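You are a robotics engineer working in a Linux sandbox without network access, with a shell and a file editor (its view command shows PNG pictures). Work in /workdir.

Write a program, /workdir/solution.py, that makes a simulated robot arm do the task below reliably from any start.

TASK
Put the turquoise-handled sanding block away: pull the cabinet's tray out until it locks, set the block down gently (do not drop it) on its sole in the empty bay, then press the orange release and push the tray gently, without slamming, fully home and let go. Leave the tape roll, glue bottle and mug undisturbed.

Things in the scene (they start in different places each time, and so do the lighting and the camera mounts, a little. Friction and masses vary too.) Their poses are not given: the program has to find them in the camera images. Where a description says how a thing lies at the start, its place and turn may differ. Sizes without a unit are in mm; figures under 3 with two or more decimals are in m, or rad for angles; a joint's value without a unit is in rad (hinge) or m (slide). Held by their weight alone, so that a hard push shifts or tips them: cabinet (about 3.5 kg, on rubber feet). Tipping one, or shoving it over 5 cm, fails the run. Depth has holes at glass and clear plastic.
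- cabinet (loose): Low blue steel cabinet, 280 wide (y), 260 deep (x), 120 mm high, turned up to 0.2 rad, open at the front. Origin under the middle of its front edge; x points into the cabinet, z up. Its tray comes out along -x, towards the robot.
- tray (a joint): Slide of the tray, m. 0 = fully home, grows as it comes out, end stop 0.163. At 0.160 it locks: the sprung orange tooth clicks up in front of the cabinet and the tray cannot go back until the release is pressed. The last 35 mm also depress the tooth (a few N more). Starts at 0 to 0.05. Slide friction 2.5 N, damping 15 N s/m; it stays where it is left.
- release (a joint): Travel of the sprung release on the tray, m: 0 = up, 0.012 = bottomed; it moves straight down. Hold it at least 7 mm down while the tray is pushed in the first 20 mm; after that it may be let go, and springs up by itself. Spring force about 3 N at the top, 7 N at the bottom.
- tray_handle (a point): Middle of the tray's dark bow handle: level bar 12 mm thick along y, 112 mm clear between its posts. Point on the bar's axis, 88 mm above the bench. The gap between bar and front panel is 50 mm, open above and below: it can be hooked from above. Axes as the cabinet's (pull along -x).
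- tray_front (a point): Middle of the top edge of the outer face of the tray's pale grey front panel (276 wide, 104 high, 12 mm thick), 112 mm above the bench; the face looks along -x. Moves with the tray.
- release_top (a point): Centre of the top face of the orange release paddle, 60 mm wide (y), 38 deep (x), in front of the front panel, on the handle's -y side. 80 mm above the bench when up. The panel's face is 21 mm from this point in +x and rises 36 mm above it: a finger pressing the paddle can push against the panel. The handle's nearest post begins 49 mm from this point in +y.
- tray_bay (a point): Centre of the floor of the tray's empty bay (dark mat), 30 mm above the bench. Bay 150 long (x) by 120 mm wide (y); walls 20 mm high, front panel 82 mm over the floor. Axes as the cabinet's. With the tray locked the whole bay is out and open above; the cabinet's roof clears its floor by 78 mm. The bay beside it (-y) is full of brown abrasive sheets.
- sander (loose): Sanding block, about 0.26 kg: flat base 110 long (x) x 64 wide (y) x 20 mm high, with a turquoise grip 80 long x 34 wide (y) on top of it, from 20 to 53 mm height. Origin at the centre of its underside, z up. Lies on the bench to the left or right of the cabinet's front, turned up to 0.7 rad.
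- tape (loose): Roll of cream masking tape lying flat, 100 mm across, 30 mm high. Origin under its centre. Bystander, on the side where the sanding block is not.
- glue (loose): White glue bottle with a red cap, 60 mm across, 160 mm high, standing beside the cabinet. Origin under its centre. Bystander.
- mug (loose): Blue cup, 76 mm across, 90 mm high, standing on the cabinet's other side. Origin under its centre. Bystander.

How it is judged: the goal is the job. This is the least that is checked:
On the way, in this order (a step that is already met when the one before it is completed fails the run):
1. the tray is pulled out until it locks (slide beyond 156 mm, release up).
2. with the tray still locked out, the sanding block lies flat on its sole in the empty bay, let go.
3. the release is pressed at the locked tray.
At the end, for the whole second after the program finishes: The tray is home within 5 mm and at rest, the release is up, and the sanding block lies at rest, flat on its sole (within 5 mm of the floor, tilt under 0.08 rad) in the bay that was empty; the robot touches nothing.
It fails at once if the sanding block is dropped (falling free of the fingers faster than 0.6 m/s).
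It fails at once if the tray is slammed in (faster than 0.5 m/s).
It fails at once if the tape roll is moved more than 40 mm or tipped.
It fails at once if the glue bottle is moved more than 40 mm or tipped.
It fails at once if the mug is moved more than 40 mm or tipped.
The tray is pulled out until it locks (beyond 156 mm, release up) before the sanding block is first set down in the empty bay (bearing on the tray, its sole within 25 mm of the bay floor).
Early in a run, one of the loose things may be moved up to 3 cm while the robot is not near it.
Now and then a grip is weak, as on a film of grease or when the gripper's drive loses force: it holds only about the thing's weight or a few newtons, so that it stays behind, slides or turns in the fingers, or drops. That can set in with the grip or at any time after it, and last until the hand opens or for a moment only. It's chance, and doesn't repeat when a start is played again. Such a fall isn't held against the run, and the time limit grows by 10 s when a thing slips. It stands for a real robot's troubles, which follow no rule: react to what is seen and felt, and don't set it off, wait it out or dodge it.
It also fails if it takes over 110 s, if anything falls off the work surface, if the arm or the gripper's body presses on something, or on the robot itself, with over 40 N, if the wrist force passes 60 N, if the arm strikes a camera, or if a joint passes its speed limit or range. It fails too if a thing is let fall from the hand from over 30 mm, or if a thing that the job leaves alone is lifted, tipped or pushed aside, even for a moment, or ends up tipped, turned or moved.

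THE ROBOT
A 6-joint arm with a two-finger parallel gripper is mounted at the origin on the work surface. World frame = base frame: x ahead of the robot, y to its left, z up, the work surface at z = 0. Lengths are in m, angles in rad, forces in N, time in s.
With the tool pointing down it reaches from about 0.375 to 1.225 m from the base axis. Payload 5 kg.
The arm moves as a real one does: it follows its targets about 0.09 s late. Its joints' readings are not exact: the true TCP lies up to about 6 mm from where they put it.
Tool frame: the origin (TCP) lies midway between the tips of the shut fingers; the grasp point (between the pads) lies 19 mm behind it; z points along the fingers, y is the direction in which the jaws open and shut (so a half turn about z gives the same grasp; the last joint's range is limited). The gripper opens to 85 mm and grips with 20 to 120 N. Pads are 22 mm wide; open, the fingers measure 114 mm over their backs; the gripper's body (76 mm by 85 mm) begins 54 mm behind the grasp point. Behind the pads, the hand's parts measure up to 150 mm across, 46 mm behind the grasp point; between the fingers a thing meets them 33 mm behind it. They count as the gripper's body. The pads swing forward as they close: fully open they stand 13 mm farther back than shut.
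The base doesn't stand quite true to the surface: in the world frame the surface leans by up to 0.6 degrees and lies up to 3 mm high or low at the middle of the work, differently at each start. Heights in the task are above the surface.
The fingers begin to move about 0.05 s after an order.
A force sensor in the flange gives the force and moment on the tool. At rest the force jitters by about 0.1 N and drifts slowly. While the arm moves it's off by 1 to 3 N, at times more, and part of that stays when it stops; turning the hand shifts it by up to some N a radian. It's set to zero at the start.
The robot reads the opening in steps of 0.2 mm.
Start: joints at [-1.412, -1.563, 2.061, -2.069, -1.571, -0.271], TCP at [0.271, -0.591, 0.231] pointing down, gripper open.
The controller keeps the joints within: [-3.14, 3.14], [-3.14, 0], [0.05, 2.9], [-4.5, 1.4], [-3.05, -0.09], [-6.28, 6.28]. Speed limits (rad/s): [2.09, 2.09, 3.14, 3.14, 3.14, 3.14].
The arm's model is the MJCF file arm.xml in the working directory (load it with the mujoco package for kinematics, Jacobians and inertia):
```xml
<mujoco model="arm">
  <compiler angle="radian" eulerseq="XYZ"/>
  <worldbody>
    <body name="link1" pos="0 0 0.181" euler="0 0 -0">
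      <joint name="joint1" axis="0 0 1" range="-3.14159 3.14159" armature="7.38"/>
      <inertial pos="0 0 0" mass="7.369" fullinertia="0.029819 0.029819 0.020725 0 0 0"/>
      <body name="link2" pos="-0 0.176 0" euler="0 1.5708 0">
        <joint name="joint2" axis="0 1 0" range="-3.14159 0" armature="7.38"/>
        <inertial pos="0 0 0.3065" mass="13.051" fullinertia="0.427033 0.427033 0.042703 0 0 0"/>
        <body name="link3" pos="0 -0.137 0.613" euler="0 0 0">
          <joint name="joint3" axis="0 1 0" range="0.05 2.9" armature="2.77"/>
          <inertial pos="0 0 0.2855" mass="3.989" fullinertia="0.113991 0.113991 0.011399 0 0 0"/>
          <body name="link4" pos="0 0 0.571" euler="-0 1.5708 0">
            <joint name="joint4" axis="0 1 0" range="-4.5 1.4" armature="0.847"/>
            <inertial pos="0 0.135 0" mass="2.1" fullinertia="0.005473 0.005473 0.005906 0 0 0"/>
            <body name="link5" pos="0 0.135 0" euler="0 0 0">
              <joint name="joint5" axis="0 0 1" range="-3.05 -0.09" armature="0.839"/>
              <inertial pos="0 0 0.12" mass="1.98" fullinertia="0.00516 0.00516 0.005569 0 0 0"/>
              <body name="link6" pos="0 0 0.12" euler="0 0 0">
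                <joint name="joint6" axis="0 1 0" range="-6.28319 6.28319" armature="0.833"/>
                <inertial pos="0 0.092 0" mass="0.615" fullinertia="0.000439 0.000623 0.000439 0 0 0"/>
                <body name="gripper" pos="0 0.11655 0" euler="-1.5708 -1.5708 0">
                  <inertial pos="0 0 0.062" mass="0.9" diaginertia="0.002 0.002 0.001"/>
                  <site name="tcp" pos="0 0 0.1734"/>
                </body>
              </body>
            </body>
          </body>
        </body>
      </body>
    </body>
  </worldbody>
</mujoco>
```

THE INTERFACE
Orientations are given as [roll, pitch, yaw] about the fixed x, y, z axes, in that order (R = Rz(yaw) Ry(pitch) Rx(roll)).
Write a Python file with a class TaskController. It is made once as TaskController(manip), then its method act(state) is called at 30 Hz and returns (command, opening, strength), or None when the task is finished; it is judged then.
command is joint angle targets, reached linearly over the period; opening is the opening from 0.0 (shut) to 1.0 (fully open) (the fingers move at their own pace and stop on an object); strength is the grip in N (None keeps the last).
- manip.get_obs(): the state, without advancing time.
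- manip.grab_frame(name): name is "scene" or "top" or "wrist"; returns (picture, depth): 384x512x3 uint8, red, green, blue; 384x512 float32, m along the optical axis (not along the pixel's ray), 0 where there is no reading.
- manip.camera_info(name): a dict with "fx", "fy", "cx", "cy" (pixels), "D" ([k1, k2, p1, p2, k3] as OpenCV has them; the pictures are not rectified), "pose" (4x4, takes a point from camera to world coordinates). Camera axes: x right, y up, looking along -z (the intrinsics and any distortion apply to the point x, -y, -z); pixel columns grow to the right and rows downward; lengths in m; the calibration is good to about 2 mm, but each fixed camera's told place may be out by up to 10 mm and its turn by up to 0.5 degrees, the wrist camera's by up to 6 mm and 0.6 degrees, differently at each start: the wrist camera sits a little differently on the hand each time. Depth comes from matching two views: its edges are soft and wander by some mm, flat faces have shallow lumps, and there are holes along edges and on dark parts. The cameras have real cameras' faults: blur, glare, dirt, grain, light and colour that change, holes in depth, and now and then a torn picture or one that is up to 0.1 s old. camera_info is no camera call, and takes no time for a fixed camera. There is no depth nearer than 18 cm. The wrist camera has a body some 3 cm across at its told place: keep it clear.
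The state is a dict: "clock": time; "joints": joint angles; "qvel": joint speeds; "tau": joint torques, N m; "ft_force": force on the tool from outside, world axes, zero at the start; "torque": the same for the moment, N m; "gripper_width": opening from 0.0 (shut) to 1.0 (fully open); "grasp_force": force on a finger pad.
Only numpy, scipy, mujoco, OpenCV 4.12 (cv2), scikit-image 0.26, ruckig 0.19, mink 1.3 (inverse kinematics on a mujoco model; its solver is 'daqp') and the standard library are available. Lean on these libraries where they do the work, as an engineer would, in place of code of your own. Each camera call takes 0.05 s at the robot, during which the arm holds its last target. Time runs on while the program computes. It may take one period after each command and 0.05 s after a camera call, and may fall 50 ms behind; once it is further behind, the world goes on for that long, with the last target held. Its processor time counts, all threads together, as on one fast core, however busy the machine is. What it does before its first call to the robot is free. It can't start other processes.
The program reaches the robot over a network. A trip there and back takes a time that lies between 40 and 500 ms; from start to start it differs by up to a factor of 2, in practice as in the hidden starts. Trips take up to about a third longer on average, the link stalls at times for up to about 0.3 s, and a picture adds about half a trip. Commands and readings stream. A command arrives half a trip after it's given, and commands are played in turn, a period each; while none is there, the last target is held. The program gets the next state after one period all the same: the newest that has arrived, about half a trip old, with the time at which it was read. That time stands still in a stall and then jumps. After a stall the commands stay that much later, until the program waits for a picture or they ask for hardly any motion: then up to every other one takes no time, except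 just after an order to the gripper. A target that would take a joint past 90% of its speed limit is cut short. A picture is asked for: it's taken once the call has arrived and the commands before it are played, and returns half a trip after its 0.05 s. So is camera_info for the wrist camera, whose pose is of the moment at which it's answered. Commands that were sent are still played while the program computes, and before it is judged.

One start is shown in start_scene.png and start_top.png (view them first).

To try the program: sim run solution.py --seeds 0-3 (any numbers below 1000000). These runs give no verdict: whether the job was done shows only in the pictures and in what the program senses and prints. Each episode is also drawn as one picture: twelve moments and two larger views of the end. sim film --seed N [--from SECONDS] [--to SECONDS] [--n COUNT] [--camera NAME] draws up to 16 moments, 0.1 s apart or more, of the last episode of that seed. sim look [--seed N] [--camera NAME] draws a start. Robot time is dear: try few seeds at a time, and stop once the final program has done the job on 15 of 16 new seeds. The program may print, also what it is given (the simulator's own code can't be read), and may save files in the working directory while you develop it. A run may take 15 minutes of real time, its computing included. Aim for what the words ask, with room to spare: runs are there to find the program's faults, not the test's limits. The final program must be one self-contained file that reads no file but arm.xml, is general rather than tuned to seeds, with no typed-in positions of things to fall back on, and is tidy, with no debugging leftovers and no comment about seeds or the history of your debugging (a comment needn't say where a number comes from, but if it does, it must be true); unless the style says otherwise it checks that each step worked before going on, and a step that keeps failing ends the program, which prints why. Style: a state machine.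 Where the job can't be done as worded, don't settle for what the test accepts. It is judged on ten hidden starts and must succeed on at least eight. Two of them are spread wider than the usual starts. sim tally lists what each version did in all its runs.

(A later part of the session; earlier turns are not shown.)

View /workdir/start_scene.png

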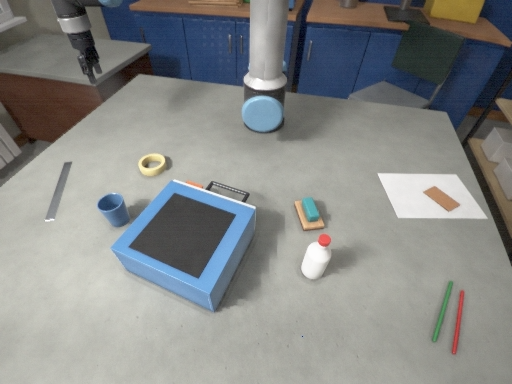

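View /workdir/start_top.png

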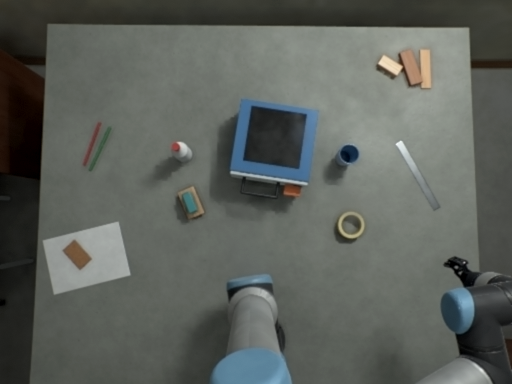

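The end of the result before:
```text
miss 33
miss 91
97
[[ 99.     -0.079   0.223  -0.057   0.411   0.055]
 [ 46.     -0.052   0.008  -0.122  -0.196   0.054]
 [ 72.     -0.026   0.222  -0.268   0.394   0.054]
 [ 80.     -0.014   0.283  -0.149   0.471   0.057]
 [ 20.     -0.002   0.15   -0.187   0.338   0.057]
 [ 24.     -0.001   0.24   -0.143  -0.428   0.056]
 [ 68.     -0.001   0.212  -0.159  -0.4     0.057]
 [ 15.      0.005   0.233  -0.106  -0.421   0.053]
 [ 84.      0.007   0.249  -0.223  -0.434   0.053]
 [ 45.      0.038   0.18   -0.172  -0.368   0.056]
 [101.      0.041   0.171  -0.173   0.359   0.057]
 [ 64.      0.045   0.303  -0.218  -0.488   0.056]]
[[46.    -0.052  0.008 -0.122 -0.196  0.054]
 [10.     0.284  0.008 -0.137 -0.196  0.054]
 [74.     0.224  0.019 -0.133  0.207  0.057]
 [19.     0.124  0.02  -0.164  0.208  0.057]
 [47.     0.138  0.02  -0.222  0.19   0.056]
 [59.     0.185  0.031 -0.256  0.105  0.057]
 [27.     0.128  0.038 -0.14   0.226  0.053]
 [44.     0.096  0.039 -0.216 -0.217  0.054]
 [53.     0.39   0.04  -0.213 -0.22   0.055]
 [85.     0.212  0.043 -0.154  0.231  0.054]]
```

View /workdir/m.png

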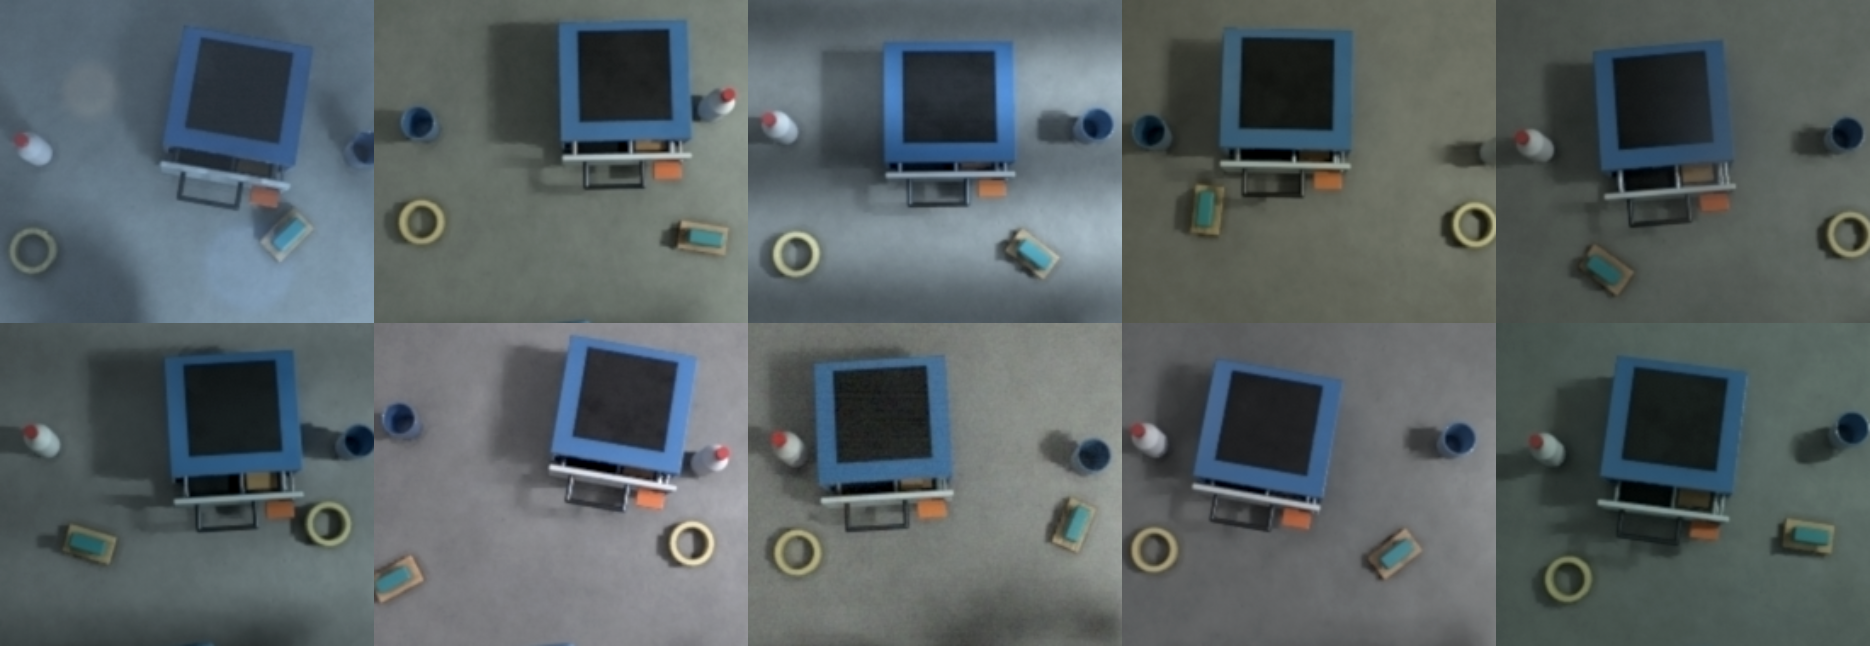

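```bash
cd /workdir; cat > solution.py <<'E'
"""Put the sanding block away in the cabinet's tray.

A state machine: every state is a generator that yields one command per period and
returns the next state. The fixed cameras say roughly where things are, the wrist
camera measures them, and the force sensor finds each contact.
Units are m, rad, N and s; hues are in degrees.
"""
from collections import Counter, deque
from dataclasses import dataclass
from enum import Enum, auto
from itertools import product

import cv2
import mink
import mujoco
import numpy as np
import ruckig
from scipy import stats
from scipy.spatial import KDTree
from scipy.spatial.transform import Rotation

PERIOD = 1 / 30
UP = np.array([0.0, 0.0, 1.0])

# Cabinet and tray, in the cabinet's frame. Names in _DX count from the panel's outer face.
CABINET_WIDTH, CABINET_DEPTH, ROOF_Z = 0.280, 0.260, 0.120
PANEL_WIDTH, PANEL_THICKNESS = 0.276, 0.012
END_STOP = 0.163
HANDLE_GAP, HANDLE_BAR, HANDLE_WIDTH, HANDLE_Y, HANDLE_Z = 0.050, 0.012, 0.136, 0.025, 0.088
RELEASE_EDGE_DX, RELEASE_WIDTH, RELEASE_Y, RELEASE_Z = -0.040, 0.060, -0.091, 0.080
BAY_DX, BAY_Y, BAY_Z = 0.087, 0.046, 0.030
BAY_HALF = np.array([0.075, 0.060])

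# Sanding block, in its own frame.
BASE_HALF = np.array([0.055, 0.032])
GRIP_SIZE = np.array([0.080, 0.034])
BASE_TOP, GRIP_TOP = 0.020, 0.053

# Hand, in the tool frame. The boxes (low and high corner) enclose it at GRASP_OPENING.
STROKE, PAD_HALF_WIDTH, GRASP_POINT = 0.085, 0.011, 0.019
HAND_BOXES = np.array([
    [[-0.014, -0.044, -0.045], [0.014, 0.044, 0.000]],   # fingers
    [[-0.020, -0.064, -0.080], [0.020, 0.064, -0.045]],  # lower links
    [[-0.020, -0.073, -0.130], [0.020, 0.073, -0.080]],  # upper links
    [[-0.040, -0.045, -0.300], [0.040, 0.045, -0.070]],  # body
    [[0.000, -0.045, -0.180], [0.105, 0.045, -0.122]],   # camera
])

# Choices.
GRASP_OPENING, GRIP_FORCE = 0.056, 40.0
GRASP_Z = 0.046          # grasp point over the block's sole
HOOK_Z = HANDLE_Z - 0.018
PRESS_DX = -0.019
PRESS_DEPTH = 0.0095     # short of the bottom: leaning on the open tray tips the cabinet
HOVER_Z = 0.14           # fingertips clear the cabinet
SAFE_Z = 0.19            # clears the tallest bystander
MAX_TRIES = 3

BLUE, TURQUOISE, ORANGE = (202, 232), (168, 200), (4, 34)


class Failure(Exception):
    """The job cannot go on; the message says why."""


# ---------------------------------------------------------------- geometry

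def turn(yaw=0.0, pitch=0.0, roll=0.0):
    return Rotation.from_euler("ZYX", [yaw, pitch, roll]).as_matrix()


POINT_DOWN = turn(roll=np.pi)


@dataclass
class Pose:
    pos: np.ndarray
    rot: np.ndarray

    @property
    def yaw(self):
        return np.arctan2(self.rot[1, 0], self.rot[0, 0])

    @property
    def tilt(self):
        return np.arccos(min(1.0, self.rot[2, 2]))

    def to_world(self, points):
        return np.asarray(points) @ self.rot.T + self.pos

    def to_local(self, points):
        return (np.asarray(points) - self.pos) @ self.rot

    def shifted(self, offset):
        return Pose(self.pos + offset, self.rot)

    def at_height(self, z):
        return Pose(np.array([*self.pos[:2], z]), self.rot)

    def facing(self, other):
        """This pose or its half turn about z, whichever has x nearer the other's x."""
        same_way = self.rot[:, 0] @ other.rot[:, 0] >= 0
        return self if same_way else Pose(self.pos, self.rot @ turn(np.pi))

    def __matmul__(self, other):
        return Pose(self.to_world(other.pos), self.rot @ other.rot)


def box_distance(points, low, high):
    """Signed distance from points to an axis-aligned box, negative inside."""
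    excess = np.maximum(np.asarray(low) - points, points - np.asarray(high))
    return np.linalg.norm(np.maximum(excess, 0), axis=-1) + np.minimum(excess.max(axis=-1), 0)


def face_x(slide):
    """Cabinet x of the outer face of the tray's front panel."""
    return -PANEL_THICKNESS - slide


@dataclass
class Cabinet:
    pose: Pose
    slide: float
    release_travel: float

    @property
    def inward(self):
        return self.pose.rot[:, 0]

    @property
    def locked(self):
        return self.slide > END_STOP - 0.007 and self.release_travel < 0.003

    @property
    def home(self):
        return self.slide < 0.003 and self.release_travel < 0.003

    @property
    def bay(self):
        return Pose(self.pose.to_world([face_x(self.slide) + BAY_DX, BAY_Y, BAY_Z]), self.pose.rot)

    def tool(self, x, y, z):
        """Tool pose pointing down, square to the cabinet, at a point of its frame."""
        return self.pose @ Pose(np.array([x, y, z]), POINT_DOWN)

    def distance_to_sweep(self, points):
        """Level distance to the patch of bench that the panel sweeps."""
        flat = self.pose.to_local(points)[..., :2]
        return box_distance(flat, [face_x(END_STOP), -PANEL_WIDTH / 2], [0, PANEL_WIDTH / 2])

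    def distance_to_open_tray(self, points):
        """Level distance to the locked-out tray with its handle and release."""
        flat = self.pose.to_local(points)[..., :2] - [face_x(END_STOP), 0]
        low = [-HANDLE_GAP - HANDLE_BAR, RELEASE_Y - RELEASE_WIDTH / 2]
        fittings = box_distance(flat, low, [0, HANDLE_Y + HANDLE_WIDTH / 2])
        return np.minimum(fittings, self.distance_to_sweep(points))


# ---------------------------------------------------------------- vision

def grow(mask, size):
    return cv2.dilate(mask.astype(np.uint8), np.ones((size, size), np.uint8)) > 0


def shrink(mask, size):
    return ~grow(~mask, size)


def largest_patch(mask):
    """The largest connected part of a mask, specks left out."""
    count, labels, sizes, _ = cv2.connectedComponentsWithStats(grow(shrink(mask, 3), 3).astype(np.uint8))
    if count < 2:
        return np.zeros_like(mask)
    return labels == 1 + sizes[1:, cv2.CC_STAT_AREA].argmax()


def colour_mask(picture, white, hues):
    """Pixels within a range of hues, after balancing so that `white` is neutral."""
    balanced = cv2.GaussianBlur(picture.astype(np.float32), (0, 0), 0.8) / white.astype(np.float32)
    hue, saturation, value = cv2.split(cv2.cvtColor(balanced, cv2.COLOR_RGB2HSV))
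    return (hue > hues[0]) & (hue < hues[1]) & (saturation > 0.2) & (value > 0.35)


def pixel_rays(info, shape):
    """Each pixel's ray in the camera's frame, scaled to unit depth."""
    matrix = np.array([[info["fx"], 0, info["cx"]], [0, info["fy"], info["cy"]], [0, 0, 1]])
    pixels = np.indices(shape, dtype=float)[::-1].reshape(2, -1).T
    plain = cv2.undistortPoints(pixels[:, None].copy(), matrix, np.asarray(info["D"], float))
    return np.dstack([plain.reshape(*shape, 2), np.ones(shape)]) * [1, -1, -1]


class View:
    """A picture with each pixel's place in the world and height over the bench."""

    def __init__(self, picture, depth, rays, camera):
        self.picture = picture
        self.eye = camera.pos
        self.rays = rays @ camera.rot.T
        self.points = self.eye + self.rays * np.where(depth > 0, depth, np.nan)[..., None]
        self.bench = self._fit_bench()
        self.height = self.points[..., 2] - self.bench_z(self.points)
        self.white = np.maximum(np.median(picture[abs(self.height) < 0.01][::7], axis=0), 1.0)

    def _fit_bench(self):
        points = self.points[::4, ::4].reshape(-1, 3)
        points = points[abs(points[:, 2]) < 0.027]
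        if len(points) < 100:
            raise Failure("the camera gives no depth on the bench")
        terms = np.c_[points[:, :2], np.ones(len(points))]
        plane = np.array([0, 0, np.median(points[:, 2])])
        for tolerance in (0.012, 0.008, 0.005):
            near = abs(terms @ plane - points[:, 2]) < tolerance
            plane = np.linalg.lstsq(terms[near], points[near, 2], rcond=None)[0]
        return plane

    def bench_z(self, points):
        return points[..., :2] @ self.bench[:2] + self.bench[2]

    def on_bench(self, point):
        return np.array([*point[:2], self.bench_z(point)])

    def coloured(self, hues):
        return colour_mask(self.picture, self.white, hues)

    def on_level(self, mask, height):
        """Where the masked pixels' rays meet the level `height` over the bench."""
        normal = np.array([*-self.bench[:2], 1.0])
        rays = self.rays[mask]
        return self.eye + rays * ((self.bench[2] + height - normal @ self.eye) / (rays @ normal))[:, None]

    def obstacles(self):
        """Points on things that stand on the bench, without the smear along depth edges."""
        tall = shrink(grow((self.height > 0.015) & (self.height < SAFE_Z), 3), 5)
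        slope = np.hypot(*np.gradient(self.height))
        points = self.points[tall & (self.height > 0.015) & (slope < 0.008)]
        return points[np.unique(np.round(points / 0.004) @ [1e6, 1e3, 1], return_index=True)[1]]


def spot_cabinet(view):
    """Rough pose of the cabinet from a view of its whole roof, or None."""
    roof = largest_patch(view.coloured(BLUE) & grow(abs(view.height - ROOF_Z) < 0.012, 3)
                         & ~(view.height < ROOF_Z - 0.02))
    if not roof.any():
        return None
    centre, size, angle = cv2.minAreaRect(view.on_level(roof, ROOF_Z)[:, :2].astype(np.float32))
    if not np.allclose(sorted(size), [CABINET_DEPTH, CABINET_WIDTH], atol=0.03):
        return None
    rot = turn(np.radians((angle + 45) % 90 - 45))
    return Pose(view.on_bench(centre - rot[:2, 0] * CABINET_DEPTH / 2), rot)


def outline(along, across, side):
    """One edge of a patch of points: the "min" or "max" of `across` in strips along `along`."""
    strips = max(3, int(np.ptp(along) / 0.004))
    edge, borders, _ = stats.binned_statistic(along, across, side, bins=strips)
    seen = np.isfinite(edge)
    return ((borders[1:] + borders[:-1]) / 2)[seen], edge[seen]


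def measure_cabinet(view, yaw):
    """The cabinet from a wrist view of its front, given its rough yaw, or None."""
    level = abs(view.height - ROOF_Z)
    roof = largest_patch((view.coloured(BLUE) & grow(level < 0.006, 9)) | shrink(level < 0.002, 5))
    if roof.sum() < 1000:
        return None
    points = view.on_level(roof, ROOF_Z)
    x, y, _ = (points @ turn(yaw)).T
    along, edge = outline(y, x, "min")
    rot = turn(yaw - np.arctan(stats.siegelslopes(edge, along).slope))
    x, y, _ = (points @ rot).T
    edge = outline(y, x, "min")[1]
    front = np.median(edge)
    right, left = (np.median(outline(x, y, side)[1]) for side in ("min", "max"))
    if abs(left - right - CABINET_WIDTH) > 0.01 or np.mean(abs(edge - front) < 0.002) < 0.6:
        return None
    pose = Pose(view.on_bench(rot @ [front, (left + right) / 2, 0]), rot)

    x, y, _ = np.moveaxis(pose.to_local(view.points), -1, 0)
    in_lane = (abs(y - RELEASE_Y) < 0.02) & (x < 0) & (abs(view.height - RELEASE_Z + 0.005) < 0.011)
    paddle = largest_patch(view.coloured(ORANGE) & grow(in_lane, 11))
    if (paddle & in_lane).sum() < 200:
        return None
    top = np.median(view.height[paddle & in_lane])
    x, y, _ = pose.to_local(view.on_level(paddle, top)).T
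    slide = face_x(0) + RELEASE_EDGE_DX - np.median(outline(y, x, "min")[1])
    return Cabinet(pose, slide, RELEASE_Z - top) if -0.005 < slide < END_STOP + 0.006 else None


def grip_points(view):
    """Points on the block's turquoise grip."""
    raised = (view.height > 0.01) & (view.height < SAFE_Z) & (abs(view.height - ROOF_Z) > 0.008)
    return view.points[largest_patch(view.coloured(TURQUOISE) & grow(raised, 3)) & raised]


def spot_block(view):
    """Rough place of the block standing on the bench, or None."""
    at_height = abs(view.height - GRIP_TOP + 0.005) < 0.018
    grip = largest_patch(view.coloured(TURQUOISE) & grow(at_height, 3) & ~grow(view.coloured(BLUE), 3))
    if grip.sum() < 20:
        return None
    return view.on_bench(view.on_level(grip, GRIP_TOP).mean(axis=0))


def upper_face(points):
    """Centre, axes (z the normal) and points of the largest flat face that looks upwards."""
    trios = np.random.default_rng(0).choice(points, (150, 3))
    normals = np.cross(trios[:, 1] - trios[:, 0], trios[:, 2] - trios[:, 0])
    normals /= np.linalg.norm(normals, axis=1, keepdims=True) + 1e-12
    near = abs(normals @ points.T - np.sum(normals * trios[:, 0], axis=1)[:, None]) < 0.0015
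    face = points[near[np.argmax(near.sum(axis=1) * abs(normals[:, 2]))]]
    centre = face.mean(axis=0)
    normal, _, length = np.linalg.eigh(np.cov(face.T))[1].T
    normal = normal * np.sign(normal[2])
    return Pose(centre, np.c_[length, np.cross(normal, length), normal])


def measure_block(view):
    """Pose of the block, grip upwards but maybe leaning, from a wrist view, or None."""
    points = grip_points(view)
    if len(points) < 300:
        return None
    top = upper_face(points)
    local = top.to_local(points)
    centre, size, angle = cv2.minAreaRect(local[abs(local[:, 2]) < 0.005, :2].astype(np.float32))
    if not np.allclose(sorted(size, reverse=True), GRIP_SIZE, atol=0.01):
        return None
    spin = np.radians(angle if size[0] > size[1] else angle + 90)
    block = top @ Pose(np.array([*centre, -GRIP_TOP]), turn(spin))
    local = block.to_local(view.points)
    on_base = box_distance(local, [*-BASE_HALF, BASE_TOP - 0.005], [*BASE_HALF, BASE_TOP + 0.005]) < 0
    if on_base.sum() < 0.25 * len(points):
        return None
    if block.tilt < 0.07:
        return Pose(block.to_world(GRIP_TOP * UP) - GRIP_TOP * UP, turn(block.yaw))
    return block


# ---------------------------------------------------------------- planning

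def without_block(points, block):
    return points[box_distance(block.to_local(points), [*-BASE_HALF, 0], [*BASE_HALF, GRIP_TOP]) > 0.006]


def hand_clearance(tool, obstacles):
    """Least gap between the obstacles and the hand as it comes straight down to `tool`."""
    near = obstacles[np.linalg.norm((obstacles - tool.pos)[:, :2], axis=1) < 0.18]
    if len(near) < 3:
        return np.inf
    local = tool.to_local(near - np.arange(0, 0.15, 0.025)[:, None, None] * UP)
    gaps = np.min([box_distance(local, low, high) for low, high in HAND_BOXES], axis=(0, 1))
    return np.partition(gaps, 2)[2]


def plan_grasp(block, obstacles):
    """Tool pose in the block's frame: the plainest grasp with room, else the roomiest."""
    best_gap, best = -np.inf, None
    for lean, shift, spin in product((0, 0.3, -0.3), (0, 0.012, -0.012), (0, np.pi)):
        rot = turn(spin, lean) @ POINT_DOWN
        grasp = Pose(np.array([shift, 0, GRASP_Z]) + GRASP_POINT * rot[:, 2], rot)
        gap = hand_clearance(block @ grasp, obstacles)
        if gap > 0.018:
            return grasp
        if gap > best_gap + 0.002:
            best_gap, best = gap, grasp
    if best_gap < 0:
        raise Failure("there is no room for the hand around the block")
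    return best


def plan_parking(block, cabinet, obstacles):
    """The nearest free place on the bench from which the block can be taken with the tray out."""
    steps = np.arange(-0.25, 0.251, 0.01)
    places = block.pos + np.array(list(product(steps, steps, [0.0])))
    room = np.minimum(KDTree(obstacles[:, :2]).query(places[:, :2])[0], cabinet.distance_to_open_tray(places))
    places = places[(room > 0.12) & (np.linalg.norm(places[:, :2], axis=1) > 0.42)]
    if not len(places):
        raise Failure("the block is in the tray's way and there is no free place to move it to")
    return Pose(places[np.linalg.norm(places - block.pos, axis=1).argmin()], block.rot)


def lies_in_bay(block, cabinet):
    corners = [[*(BASE_HALF * signs), 0] for signs in product((-1, 1), repeat=2)]
    sole = cabinet.bay.to_local(block.to_world(corners))
    return np.all(abs(sole) < [*(BAY_HALF + 0.005), 0.005])


# ---------------------------------------------------------------- robot

class Arm:
    """Cartesian moves and force sensing. Moves are generators of commands."""

    def __init__(self):
        model = mujoco.MjModel.from_xml_path("arm.xml")
        self.commanded = mink.Configuration(model)
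        self.sensed = mink.Configuration(model)
        self.task = mink.FrameTask("tcp", "site", position_cost=1.0, orientation_cost=0.3)
        self.limits = [mink.ConfigurationLimit(model)]
        self.state = None
        self.pose = None        # as the joint readings have it
        self.setpoint = None    # x, y, z, then yaw, pitch, roll from pointing down
        self.opening = 0.0
        self.forces = deque(maxlen=7)
        self.force_zero = np.zeros(3)

    def update(self, state):
        if self.state is None or state["clock"] > self.state["clock"]:
            self.forces.append(np.array(state["ft_force"]))
        self.state = state
        self.sensed.update(np.array(state["joints"]))
        tcp = self.sensed.get_transform_frame_to_world("tcp", "site")
        self.pose = Pose(tcp.translation().copy(), tcp.rotation().as_matrix())
        if self.setpoint is None:
            self.commanded.update(np.array(state["joints"]))
            self.setpoint = self._coordinates(self.pose, 0.0)

    @property
    def target(self):
        return Pose(self.setpoint[:3].copy(), turn(*self.setpoint[3:]) @ POINT_DOWN)

    @property
    def force(self):
        return np.median(list(self.forces)[-3:], axis=0) - self.force_zero

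    @property
    def width(self):
        return self.state["gripper_width"] * STROKE

    @staticmethod
    def _coordinates(pose, near_yaw):
        """Setpoint for a pose, by the shorter turn unless that winds the wrist up."""
        yaw, pitch, roll = Rotation.from_matrix(pose.rot @ POINT_DOWN.T).as_euler("ZYX")
        nearest = near_yaw + (yaw - near_yaw + np.pi) % (2 * np.pi) - np.pi
        return np.array([*pose.pos, nearest if abs(nearest) < 4.0 else yaw, pitch, roll])

    def _command(self):
        target = self.target
        self.task.set_target(mink.SE3.from_rotation_and_translation(mink.SO3.from_matrix(target.rot), target.pos))
        for _ in range(2):
            step = mink.solve_ik(self.commanded, [self.task], 1.0, "daqp", damping=1e-8, limits=self.limits)
            self.commanded.integrate_inplace(step, 1.0)
        if np.linalg.norm(self.task.compute_error(self.commanded)[:3]) > 0.003:
            raise Failure(f"the point {target.pos.round(3)} is out of reach")
        return self.commanded.q, self.opening / STROKE, GRIP_FORCE

    def wait(self, seconds, until=lambda: False):
        for _ in range(round(seconds / PERIOD)):
            if until():
                return
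            yield self._command()

    def settle(self):
        """Hold until the readings show that the arm has arrived."""
        yield from self.wait(1.2, lambda: np.linalg.norm(self.pose.pos - self.setpoint[:3]) < 0.0006)

    def tare(self):
        yield from self.settle()
        start = self.state["clock"]
        yield from self.wait(1.0, lambda: self.state["clock"] > start + 0.33)
        self.force_zero = np.mean(self.forces, axis=0)

    def move(self, goal, speed=0.4, accel=1.0, stop=lambda: False):
        """Go in a straight line. Brakes and returns False as soon as `stop()` holds."""
        planner, given, planned = ruckig.Ruckig(6, PERIOD), ruckig.InputParameter(6), ruckig.OutputParameter(6)
        start = self.setpoint
        given.current_position = np.zeros(6)
        given.target_position = (self._coordinates(goal, start[3]) - start).round(6)
        given.max_velocity = [speed] * 3 + [1.4] * 3
        given.max_acceleration = [accel] * 3 + [4.0] * 3
        given.max_jerk = [6.0] * 3 + [25.0] * 3
        given.synchronization = ruckig.Synchronization.Phase
        clear, result = True, ruckig.Result.Working
        while result == ruckig.Result.Working:
            if clear and stop():
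                clear = False
                given.control_interface = ruckig.ControlInterface.Velocity
                given.max_acceleration = [1.5] * 3 + [5.0] * 3
            result = planner.update(given, planned)
            planned.pass_to_input(given)
            self.setpoint = start + planned.new_position
            yield self._command()
        return clear

    def guarded_move(self, goal, limit, speed, accel=0.4):
        """Go in a straight line; returns False if a force over `limit` cut the move short."""
        return (yield from self.move(goal, speed, accel, lambda: np.linalg.norm(self.force) > limit))

    def feel(self, direction, distance, limit, speed):
        """Creep until resisted with `limit`; returns the tool's pose there, or None.

        The target is never let far ahead of the readings, which bounds the overshoot
        when the link is slow or stalls.
        """
        end = self.setpoint[:3] @ direction + distance
        for _ in range(round((2 * distance / speed + 1) / PERIOD)):
            lead = (self.setpoint[:3] - self.pose.pos) @ direction
            if -self.force @ direction > limit:
                return self.target.shifted(-lead * direction)
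            if self.pose.pos @ direction > end:
                break
            if lead < 0.0003 + 0.4 * speed:
                self.setpoint[:3] += speed * PERIOD * direction
            yield self._command()
        return None

    def rise(self, z):
        if self.setpoint[2] < z - 0.001:
            yield from self.move(self.target.at_height(z))

    def set_fingers(self, opening):
        """Order an opening and wait until the fingers reach it or close on something."""
        closing = opening < self.width
        self.opening = opening
        yield from self.wait(1.6, lambda: abs(self.width - opening) < 0.002
                             or (closing and self.state["grasp_force"] > 0.7 * GRIP_FORCE))


class Cameras:
    def __init__(self, manip, arm):
        self.manip, self.arm = manip, arm
        self.info, self.rays = {}, {}
        self.mount = None       # wrist camera in the tool frame
        self.white = None       # the bench's colour in the wrist camera

    def read_calibration(self):
        """To be called while the arm stands still."""
        self.info = {name: self.manip.camera_info(name) for name in ("top", "scene", "wrist")}
        camera, tool = self._told_pose("wrist"), self.arm.pose
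        self.mount = Pose(tool.to_local(camera.pos), tool.rot.T @ camera.rot)

    def _told_pose(self, name):
        matrix = np.asarray(self.info[name]["pose"])
        return Pose(matrix[:3, 3], matrix[:3, :3])

    def view(self, name):
        picture, depth = self.manip.grab_frame(name)
        if name not in self.rays:
            self.rays[name] = pixel_rays(self.info[name], depth.shape)
        if name != "wrist":
            return View(picture, depth, self.rays[name], self._told_pose(name))
        view = View(picture, depth, self.rays[name], self.arm.target @ self.mount)
        self.white = view.white
        return view

    def grip_in_hand(self):
        """Outline of the held block's grip; it is too near for depth."""
        return largest_patch(colour_mask(self.manip.grab_frame("wrist")[0], self.white, TURQUOISE))


# ---------------------------------------------------------------- the job

class State(Enum):
    SURVEY = auto()
    CHECK_WAY = auto()
    PULL_TRAY = auto()
    CHECK_LOCK = auto()
    FIND_BLOCK = auto()
    GRASP = auto()
    LIFT = auto()
    CARRY = auto()
    SET_DOWN = auto()
    CHECK_BAY = auto()
    UNLOCK = auto()
    PUSH_HOME = auto()
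    CHECK_HOME = auto()
    DONE = auto()


class TaskController:
    def __init__(self, manip):
        cv2.setNumThreads(1)
        self.arm = Arm()
        self.cameras = Cameras(manip, self.arm)
        self.cabinet = None
        self.block = None        # where the block was last known to be
        self.overview = None     # obstacle points from a fixed camera
        self.grasp_pose = None   # the tool in the block's frame
        self.destination = None  # where the block is to be set down
        self.grip_outline = None  # the grip in the wrist picture as it was grasped
        self.setbacks = Counter()
        self.commands = self.run()

    def act(self, state):
        self.arm.update(state)
        return next(self.commands, None)

    def run(self):
        handlers = {
            State.SURVEY: self.survey, State.CHECK_WAY: self.check_way,
            State.PULL_TRAY: self.pull_tray, State.CHECK_LOCK: self.check_lock,
            State.FIND_BLOCK: self.find_block, State.GRASP: self.grasp, State.LIFT: self.lift,
            State.CARRY: self.carry, State.SET_DOWN: self.set_down, State.CHECK_BAY: self.check_bay,
            State.UNLOCK: self.unlock, State.PUSH_HOME: self.push_home, State.CHECK_HOME: self.check_home,
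        }
        state = State.SURVEY
        try:
            while state is not State.DONE:
                state = yield from handlers[state]()
            self.say("done: the block is in its bay and the tray is home")
        except Failure as failure:
            self.say(f"giving up in {state.name}: {failure}")

    def say(self, text):
        print(f"[{self.arm.state['clock']:5.1f} s] {text}")

    def setback(self, reason):
        """Note that a step failed; the same failure MAX_TRIES times ends the program."""
        self.setbacks[reason] += 1
        if self.setbacks[reason] >= MAX_TRIES:
            raise Failure(f"{reason}, {MAX_TRIES} times")
        self.say(f"{reason}; trying again")

    # Shared steps

    def look(self, tool, measure):
        """Measure from `tool`, shifting a little if glare or dirt spoils the picture.

        Returns the result (None if there is none) and the last view.
        """
        for shift in ([0, 0, 0], [0.02, 0.015, -0.02], [0, -0.02, -0.04]):
            yield from self.arm.move(tool.shifted(tool.rot @ shift))
            yield from self.arm.wait(0.3)
            view = self.cameras.view("wrist")
            result = measure(view)
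            if result is not None:
                break
        return result, view

    def look_at_cabinet(self, viewpoint=(-0.065, 0.02, 0.35)):
        """Measure the cabinet and its tray afresh; returns the view."""
        yield from self.arm.rise(self.cabinet.pose.pos[2] + HOVER_Z)
        yaw = self.cabinet.pose.yaw
        cabinet, view = yield from self.look(self.cabinet.tool(*viewpoint), lambda v: measure_cabinet(v, yaw))
        if cabinet is None:
            raise Failure("the wrist camera cannot make out the cabinet's front")
        self.cabinet = cabinet
        return view

    def hand_is_empty(self):
        return self.arm.width < GRIP_SIZE[1] / 2

    def grip_overlap(self):
        """How well the block still sits where it was grasped, from 0 (gone) to 1."""
        now = self.cameras.grip_in_hand()
        return (now & self.grip_outline).sum() / max(1, (now | self.grip_outline).sum())

    def lower_to_touch(self, distance, speed):
        """Lower the block until something bears it; returns whether that was felt."""
        yield from self.arm.tare()
        touch = yield from self.arm.feel(-UP, distance, 1.8, speed)
        if touch is not None:
            yield from self.arm.move(touch)
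        return touch is not None

    def let_go(self):
        yield from self.arm.set_fingers(GRASP_OPENING)
        yield from self.arm.rise(SAFE_Z)

    def after_letting_go(self):
        return State.CHECK_BAY if self.cabinet.locked else State.CHECK_WAY

    def block_lost(self):
        self.setback("the block slipped out of the fingers")
        yield from self.let_go()
        return self.after_letting_go()

    # States

    def survey(self):
        """Find the cabinet and the block roughly, with the fixed cameras."""
        self.cameras.read_calibration()
        pose = place = None
        for name in ("top", "scene") * MAX_TRIES:
            view = self.cameras.view(name)
            pose = spot_cabinet(view) if pose is None else pose
            place = spot_block(view) if place is None else place
            if pose is not None and place is not None:
                break
        else:
            raise Failure(f"the fixed cameras do not show the {'cabinet' if pose is None else 'block'}")
        self.cabinet = Cabinet(pose, 0.0, 0.0)
        self.block = Pose(place, pose.rot)
        points = view.obstacles()
        self.overview = points[np.linalg.norm((points - place)[:, :2], axis=1) > 0.075]
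        yield from self.arm.rise(SAFE_Z)
        return State.CHECK_WAY

    def check_way(self):
        """See that the tray can come out, and that the block can be taken once it is out."""
        self.arm.opening = 0.0
        view = yield from self.look_at_cabinet((-0.045, 0.0, 0.35))
        place = spot_block(view)
        if place is not None:
            self.block = Pose(place, self.block.rot)
        if self.cabinet.distance_to_open_tray(self.block.pos) < 0.085:
            self.setback("the block has to be moved out of the tray's way")
            return State.FIND_BLOCK
        points = view.obstacles()
        x, _, z = self.cabinet.pose.to_local(points).T
        low_in_front = points[(x < face_x(self.cabinet.slide) - 0.01) & (z < 0.05)]
        if np.sum(self.cabinet.distance_to_sweep(low_in_front) < -0.002) > 10:
            raise Failure("a thing that must be left alone lies in the tray's way")
        return State.PULL_TRAY

    def pull_tray(self):
        """Hook the shut fingers behind the handle and draw the tray to its end stop."""
        arm = self.arm
        arm.opening = 0.0
        if self.cabinet.slide < END_STOP / 2:
            yield from self.look_at_cabinet((-0.07, -0.02, 0.235))
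        cabinet = self.cabinet
        hook = cabinet.tool(face_x(cabinet.slide) - HANDLE_GAP / 2, HANDLE_Y, HOOK_Z)
        yield from arm.move(hook.shifted((HOVER_Z - HOOK_Z) * UP))
        yield from arm.tare()
        if not (yield from arm.guarded_move(hook, 8.0, 0.07)):
            self.setback("the fingers met something above the handle's gap")
            return State.CHECK_WAY

        end = cabinet.tool(face_x(END_STOP) - HANDLE_GAP + PAD_HALF_WIDTH, HANDLE_Y, HOOK_Z)
        yield from arm.guarded_move(end.shifted(0.011 * cabinet.inward), 24.0, 0.06, accel=0.05)
        stop = yield from arm.feel(-cabinet.inward, 0.024, 11.0, 0.004)
        if stop is not None:
            yield from arm.move(stop.shifted(0.008 * cabinet.inward))
        else:
            yield from arm.move(arm.target.shifted(0.008 * cabinet.inward))
        self.felt_stop = stop
        return State.CHECK_LOCK

    def check_lock(self):
        yield from self.look_at_cabinet()
        if not self.cabinet.locked:
            self.setback("the tray has not locked")
            return State.PULL_TRAY
        if self.felt_stop is not None:
            # The handle has now been both seen and felt: the difference is the camera mount's error.
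            seen = face_x(END_STOP) - HANDLE_GAP + PAD_HALF_WIDTH
            error = self.cabinet.pose.to_local(self.felt_stop.pos)[0] - seen
            if abs(error) < 0.012:
                self.cameras.mount = self.cameras.mount.shifted([error, 0, 0])
                self.cabinet.pose = self.cabinet.pose.shifted(error * self.cabinet.inward)
        self.say("the tray is locked out")
        return State.FIND_BLOCK

    def find_block(self):
        """Measure the block and its surroundings; choose the grasp and where to take it."""
        self.arm.opening = GRASP_OPENING
        yield from self.arm.rise(SAFE_Z)
        above = Pose(self.block.pos, self.cabinet.pose.rot @ POINT_DOWN).at_height(0.38)
        block, view = yield from self.look(above, measure_block)
        if block is None:
            self.setback("the block is not to be seen with its grip upwards")
            for name in ("scene", "top"):
                place = spot_block(self.cameras.view(name))
                if place is not None:
                    self.block = Pose(place, self.block.rot)
            return State.FIND_BLOCK
        self.block = block.facing(self.cabinet.pose)
        obstacles = without_block(view.obstacles(), self.block)
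        self.grasp_pose = plan_grasp(self.block, obstacles)
        if self.cabinet.locked:
            self.destination = self.cabinet.bay
        else:
            self.destination = plan_parking(self.block, self.cabinet, np.vstack([obstacles, self.overview]))
        return State.GRASP

    def grasp(self):
        """Take a last close look, come down around the grip and close on it."""
        arm = self.arm
        tool = self.block @ self.grasp_pose
        hover = Pose(tool.pos, turn(tool.yaw) @ POINT_DOWN).at_height(self.block.pos[2] + SAFE_Z)
        block, _ = yield from self.look(hover, measure_block)
        if block is None or np.linalg.norm(block.pos - self.block.pos) > 0.02:
            self.setback("the block is not where it was seen")
            return State.FIND_BLOCK
        self.block = block.facing(self.block)
        tool = self.block @ self.grasp_pose
        yield from arm.move(tool.at_height(hover.pos[2]))
        yield from arm.tare()
        if not (yield from arm.guarded_move(tool, 9.0, 0.15, accel=0.25)):
            yield from arm.rise(SAFE_Z)
            self.setback("the hand met something on the way down to the block")
            return State.FIND_BLOCK
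        yield from arm.wait(0.1)
        yield from arm.set_fingers(0.0)
        if abs(arm.width - GRIP_SIZE[1]) > 0.006 or arm.state["grasp_force"] < 0.5 * GRIP_FORCE:
            yield from self.let_go()
            self.setback("the fingers have no firm hold of the grip")
            return State.FIND_BLOCK
        self.grip_outline = self.cameras.grip_in_hand()
        return State.LIFT

    def lift(self):
        """Lift a little and see that the block came along."""
        yield from self.arm.move(self.arm.target.shifted(0.015 * UP), accel=0.4)
        yield from self.arm.wait(0.25)
        if self.hand_is_empty() or self.grip_overlap() < 0.85:
            if not self.hand_is_empty():
                yield from self.lower_to_touch(0.013, 0.006)
            yield from self.let_go()
            self.setback("the block slipped as it was lifted")
            return State.GRASP
        return State.CARRY

    def carry(self):
        """Take the block over whatever lies between, to just above its destination."""
        arm = self.arm
        start, goal = arm.target, self.destination @ self.grasp_pose
        route = np.linspace(start.pos, goal.pos, 30)[:, :2]
        beside = self.overview[KDTree(route).query(self.overview[:, :2])[0] < 0.13]
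        z = beside[:, 2].max(initial=ROOF_Z) + 0.025 + self.grasp_pose.pos[2]

        def lost():
            self.block = Pose(arm.pose.pos, self.block.rot)
            return self.hand_is_empty()

        for waypoint in (start.at_height(z), goal.at_height(z), goal.shifted(0.035 * UP)):
            if not (yield from arm.move(waypoint, 0.3, 0.7, lost)):
                return (yield from self.block_lost())
        return State.SET_DOWN

    def set_down(self):
        """Lower the block until it is borne, and only then open the fingers."""
        arm = self.arm
        goal = self.destination @ self.grasp_pose
        yield from arm.wait(0.2)
        overlap = self.grip_overlap()
        yield from arm.tare()
        if self.hand_is_empty():
            return (yield from self.block_lost())
        if overlap > 0.85:
            yield from arm.guarded_move(goal.shifted(0.007 * UP), 6.0, 0.04)
        else:
            self.say("the block has shifted in the fingers; lowering it slowly")
        borne = yield from self.lower_to_touch(arm.target.pos[2] - goal.pos[2] + 0.006, 0.004)
        self.block = self.destination
        if not borne:
            self.say("the block is down, though no touch was felt")
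        yield from self.let_go()
        return self.after_letting_go()

    def check_bay(self):
        view = yield from self.look_at_cabinet()
        block = measure_block(view)
        if block is None and len(grip_points(view)):
            block, _ = yield from self.look(self.arm.target, measure_block)
        if block is not None:
            self.block = block
        if not self.cabinet.locked:
            self.setback("the tray has not stayed locked")
            return State.PULL_TRAY
        if block is None or not lies_in_bay(block, self.cabinet):
            self.setback("the block does not lie flat in the bay")
            return State.FIND_BLOCK
        self.say("the block lies in the bay")
        return State.UNLOCK

    def unlock(self):
        """Press the release a set depth past first touch and start the tray inwards."""
        arm, cabinet = self.arm, self.cabinet
        arm.opening = 0.0
        paddle = cabinet.tool(face_x(END_STOP) + PRESS_DX, RELEASE_Y, RELEASE_Z)
        yield from arm.move(paddle.shifted((HOVER_Z - RELEASE_Z) * UP))
        yield from arm.tare()
        touch = None
        if (yield from arm.guarded_move(paddle.shifted(0.008 * UP), 6.0, 0.06)):
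            yield from arm.tare()
            touch = yield from arm.feel(-UP, 0.018, 2.0, 0.006)
        if touch is None:
            self.setback("the release was not felt where it was seen")
            return State.CHECK_HOME
        pressed = touch.shifted(-PRESS_DEPTH * UP)
        yield from arm.move(pressed, 0.02)
        yield from arm.wait(0.15)
        if not (yield from arm.guarded_move(pressed.shifted(0.045 * cabinet.inward), 18.0, 0.025, accel=0.05)):
            yield from arm.move(arm.target.shifted(-0.008 * cabinet.inward))
            self.setback("the tray did not give with the release pressed")
            return State.CHECK_HOME
        yield from arm.move(arm.target.shifted((PRESS_DEPTH + 0.01) * UP), 0.04)
        return State.PUSH_HOME

    def push_home(self):
        """Push on the panel above the release, and feel for the end of the travel."""
        arm, inward = self.arm, self.cabinet.inward
        remaining = face_x(0) - PAD_HALF_WIDTH - self.cabinet.pose.to_local(arm.target.pos)[0]
        if (yield from arm.guarded_move(arm.target.shifted((remaining - 0.005) * inward), 16.0, 0.06, accel=0.05)):
            yield from arm.feel(inward, 0.016, 6.5, 0.003)
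        yield from arm.move(arm.target.shifted(-0.008 * inward))
        return State.CHECK_HOME

    def check_home(self):
        yield from self.look_at_cabinet()
        cabinet = self.cabinet
        if cabinet.home:
            return State.DONE
        if cabinet.locked:
            self.setback("the tray is still locked")
            return State.UNLOCK
        self.setback("the tray is not home")
        start = cabinet.tool(face_x(cabinet.slide) + PRESS_DX, RELEASE_Y, RELEASE_Z + 0.012)
        yield from self.arm.move(start.shifted((HOVER_Z - RELEASE_Z) * UP))
        yield from self.arm.tare()
        clear = yield from self.arm.guarded_move(start, 6.0, 0.06)
        return State.PUSH_HOME if clear else State.CHECK_HOME
E
python3 - <<'E'
t=open('/workdir/solution.py').read()
t=t.replace("        self.setbacks = Counter()","        self.felt_stop = None    # the tool's pose when the tray met its end stop\n        self.setbacks = Counter()")
open('/workdir/solution.py','w').write(t)
E
cat > devtail.py <<'E'

import pickle
np.set_printoptions(precision=4,suppress=True,linewidth=200)
_TC=TaskController;_mc=measure_cabinet;_mb=measure_block;_pg=plan_grasp
def measure_cabinet(v,y):
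    c=_mc(v,y);print('   cab',None if c is None else (c.pose.pos,round(float(c.pose.yaw),4),round(float(c.slide),4),round(float(c.release_travel),4)));return c
def measure_block(v):
    b=_mb(v);print('   blk',None if b is None else (b.pos,round(float(b.yaw),3),round(float(b.tilt),3),'bay',CT.cabinet.bay.to_local(b.pos)));return b
def plan_grasp(b,o):
    g=_pg(b,o);print('   grasp',g.pos,g.rot[:,0],round(float(hand_clearance(b@g,o)),4));return g
class Rec:
    def __init__(s,m): s.m=m;s.fr=[]
    def camera_info(s,n): return s.m.camera_info(n)
    def grab_frame(s,n):
        r=s.m.grab_frame(n);c=CT.cameras;p=CT.arm.target@c.mount if n=='wrist' else c._told_pose(n);T=np.eye(4);T[:3,:3]=p.rot;T[:3,3]=p.pos
        s.fr.append((n,*r,dict(c.info[n],pose=T,t=CT.arm.state['clock'])));return r
class TaskController(_TC):
    def __init__(s,m):
        global CT;CT=s;s.rec=Rec(m);s.log=[];super().__init__(s.rec);f=s.arm.feel
        def feel(d,*a):
            p=s.arm.target.pos;t=s.arm.state['clock'];r=yield from f(d,*a);print(f'   feel {t:.1f}-{s.arm.state["clock"]:.1f}',None if r is None else (round(float((r.pos-p)@d),4),s.cabinet.pose.to_local(r.pos)));return r
        s.arm.feel=feel
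    def grip_overlap(s):
        r=super().grip_overlap();print('   overlap',round(float(r),3),s.grip_outline.sum(),round(s.arm.width,4),round(s.arm.state['grasp_force'],1));return r
    def act(s,st):
        r=None
        try: r=super().act(st)
        finally:
            s.log.append([st['clock'],*s.arm.setpoint[:3],*s.arm.pose.pos,*st['ft_force'],st['gripper_width'],st['grasp_force'],*st['torque']])
            if r is None:
                n=f'/workdir/data/r_{abs(s.rec.fr[0][3]["pose"][0,3])*1e6:.0f}.pkl';print('  ',n);pickle.dump((np.array(s.log),s.rec.fr),open(n,'wb'))
        return r
E
cat > off.py <<'E'
from solution import *
import pickle,glob,time
np.set_printoptions(precision=4,suppress=True,linewidth=200)
def V(f): return View(f[1],f[2],pixel_rays(f[3],f[2].shape),Pose(f[3]['pose'][:3,3],f[3]['pose'][:3,:3]))
if __name__=='__main__':
  for f in sorted(glob.glob('data/p[12]*')):
    L,fr=pickle.load(open(f,'rb'));p=spot_cabinet(V(fr[0]));print(f)
    for x in fr:
        v=V(x);t=time.time()
        if x[0]!='wrist': q=spot_cabinet(v);print(x[0],q and (q.pos,q.yaw),spot_block(v),v.obstacles()[:,2].max());continue
        c=measure_cabinet(v,p.yaw);b=measure_block(v);print(' ',c and (c.pose.pos,c.pose.yaw.round(4),c.slide.round(4),c.release_travel.round(4)),b and (b.pos,b.yaw.round(3),b.tilt),spot_block(v),round(time.time()-t,3))
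        if b: o=without_block(v.obstacles(),b);g=plan_grasp(b,o);print('     gap',hand_clearance(b@g,o))
E
python3 off.py
```

```text
data/p1_0.4236.pkl
top (array([ 0.5784, -0.0022, -0.008 ]), np.float64(-0.20291569767500692)) [ 0.41    0.3771 -0.0094] 0.1543668271249523
  (array([ 0.5789, -0.0078, -0.0057]), np.float64(-0.1835), np.float64(0.0073), np.float64(-0.0002)) None [ 0.4054  0.3256 -0.008 ] 0.026
  (array([ 0.5789, -0.0078, -0.0057]), np.float64(-0.1842), np.float64(0.0073), np.float64(-0.0002)) None [ 0.403   0.3267 -0.008 ] 0.026
  None (array([ 0.4192,  0.3533, -0.007 ]), np.float64(3.114), np.float64(0.0)) [ 0.4212  0.3537 -0.0069] 0.044
     gap inf
data/p1_0.4312.pkl
top (array([ 0.5949,  0.0232, -0.0028]), np.float64(0.06857512890683341)) [ 0.5362 -0.3219 -0.0023] 0.15967074100743828
  (array([ 0.594 ,  0.0265, -0.0052]), np.float64(0.0657), np.float64(0.0225), np.float64(-0.0003)) None [ 0.5365 -0.2566 -0.0045] 0.025
  (array([ 0.594 ,  0.0265, -0.0051]), np.float64(0.0657), np.float64(0.0224), np.float64(-0.0003)) None None 0.023
  None (array([ 0.5305, -0.3075, -0.004 ]), np.float64(1.32), np.float64(1.4901161193847656e-08)) [ 0.5321 -0.3071 -0.0038] 0.044
     gap 0.023020638093470967
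data/p1_0.4346.pkl
top (array([ 0.5983, -0.0841,  0.0069]), np.float64(-0.16356988941406728)) [ 0.4675 -0.2789  0.0045] 0.1684648196851768
  (array([ 0.5927, -0.0606, -0.0017]), np.float64(-0.1596), np.float64(0.0291), np.float64(0.0)) (array([ 0.4536, -0.2811, -0.0029]), np.float64(-2.733), np.float64(0.0)) [ 0.4569 -0.2785 -0.0024] 0.048
     gap 0.06896603545690935
  (array([ 0.5927, -0.0607, -0.0017]), np.float64(-0.1596), np.float64(0.0291), np.float64(0.0001)) (array([ 0.4528, -0.2814, -0.0027]), np.float64(0.408), np.float64(0.0)) [ 0.4569 -0.2785 -0.0024] 0.044
     gap 0.03706925983644759
  None (array([ 0.4543, -0.2827, -0.0039]), np.float64(-2.728), np.float64(1.4901161193847656e-08)) [ 0.4571 -0.2821 -0.0034] 0.036
     gap 0.06657032158238689
data/p2_0.4346.pkl
top (array([ 0.5983, -0.0841,  0.0069]), np.float64(-0.16356988941406728)) [ 0.4675 -0.2789  0.0045] 0.1684648196851768
  (array([ 0.5923, -0.0606, -0.0017]), np.float64(-0.1596), np.float64(0.0287), np.float64(0.0002)) (array([ 0.4529, -0.2813, -0.0028]), np.float64(0.41), np.float64(0.0)) [ 0.457  -0.2785 -0.0024] 0.051
     gap 0.036672326519601235
  (array([ 0.591 , -0.0604, -0.0017]), np.float64(-0.1659), np.float64(0.1598), np.float64(-0.0001)) (array([ 0.4522, -0.2811, -0.0029]), np.float64(-2.728), np.float64(0.0)) [ 0.4549 -0.2782 -0.0023] 0.047
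     gap 0.05118191557960722
scene (array([ 0.5967, -0.0516, -0.011 ]), np.float64(-0.16824893029128196)) [ 0.4636 -0.2717 -0.0145] 0.1884914077891935
top (array([ 0.6078, -0.0616,  0.0073]), np.float64(-0.16208717447716567)) [ 0.4683 -0.2782  0.0048] 0.1672001338479403
  (array([ 0.592 , -0.0596, -0.0019]), np.float64(-0.1636), np.float64(0.1611), np.float64(0.0003)) None [ 0.4751 -0.2577 -0.0025] 0.029
  (array([ 0.5924, -0.0604, -0.0017]), np.float64(-0.1638), np.float64(-0.0006), np.float64(0.0001)) (array([ 0.4527, -0.2812, -0.0026]), np.float64(-2.732), np.float64(1.4901161193847656e-08)) [ 0.456  -0.2782 -0.0023] 0.049
     gap 0.0814477046373077
```

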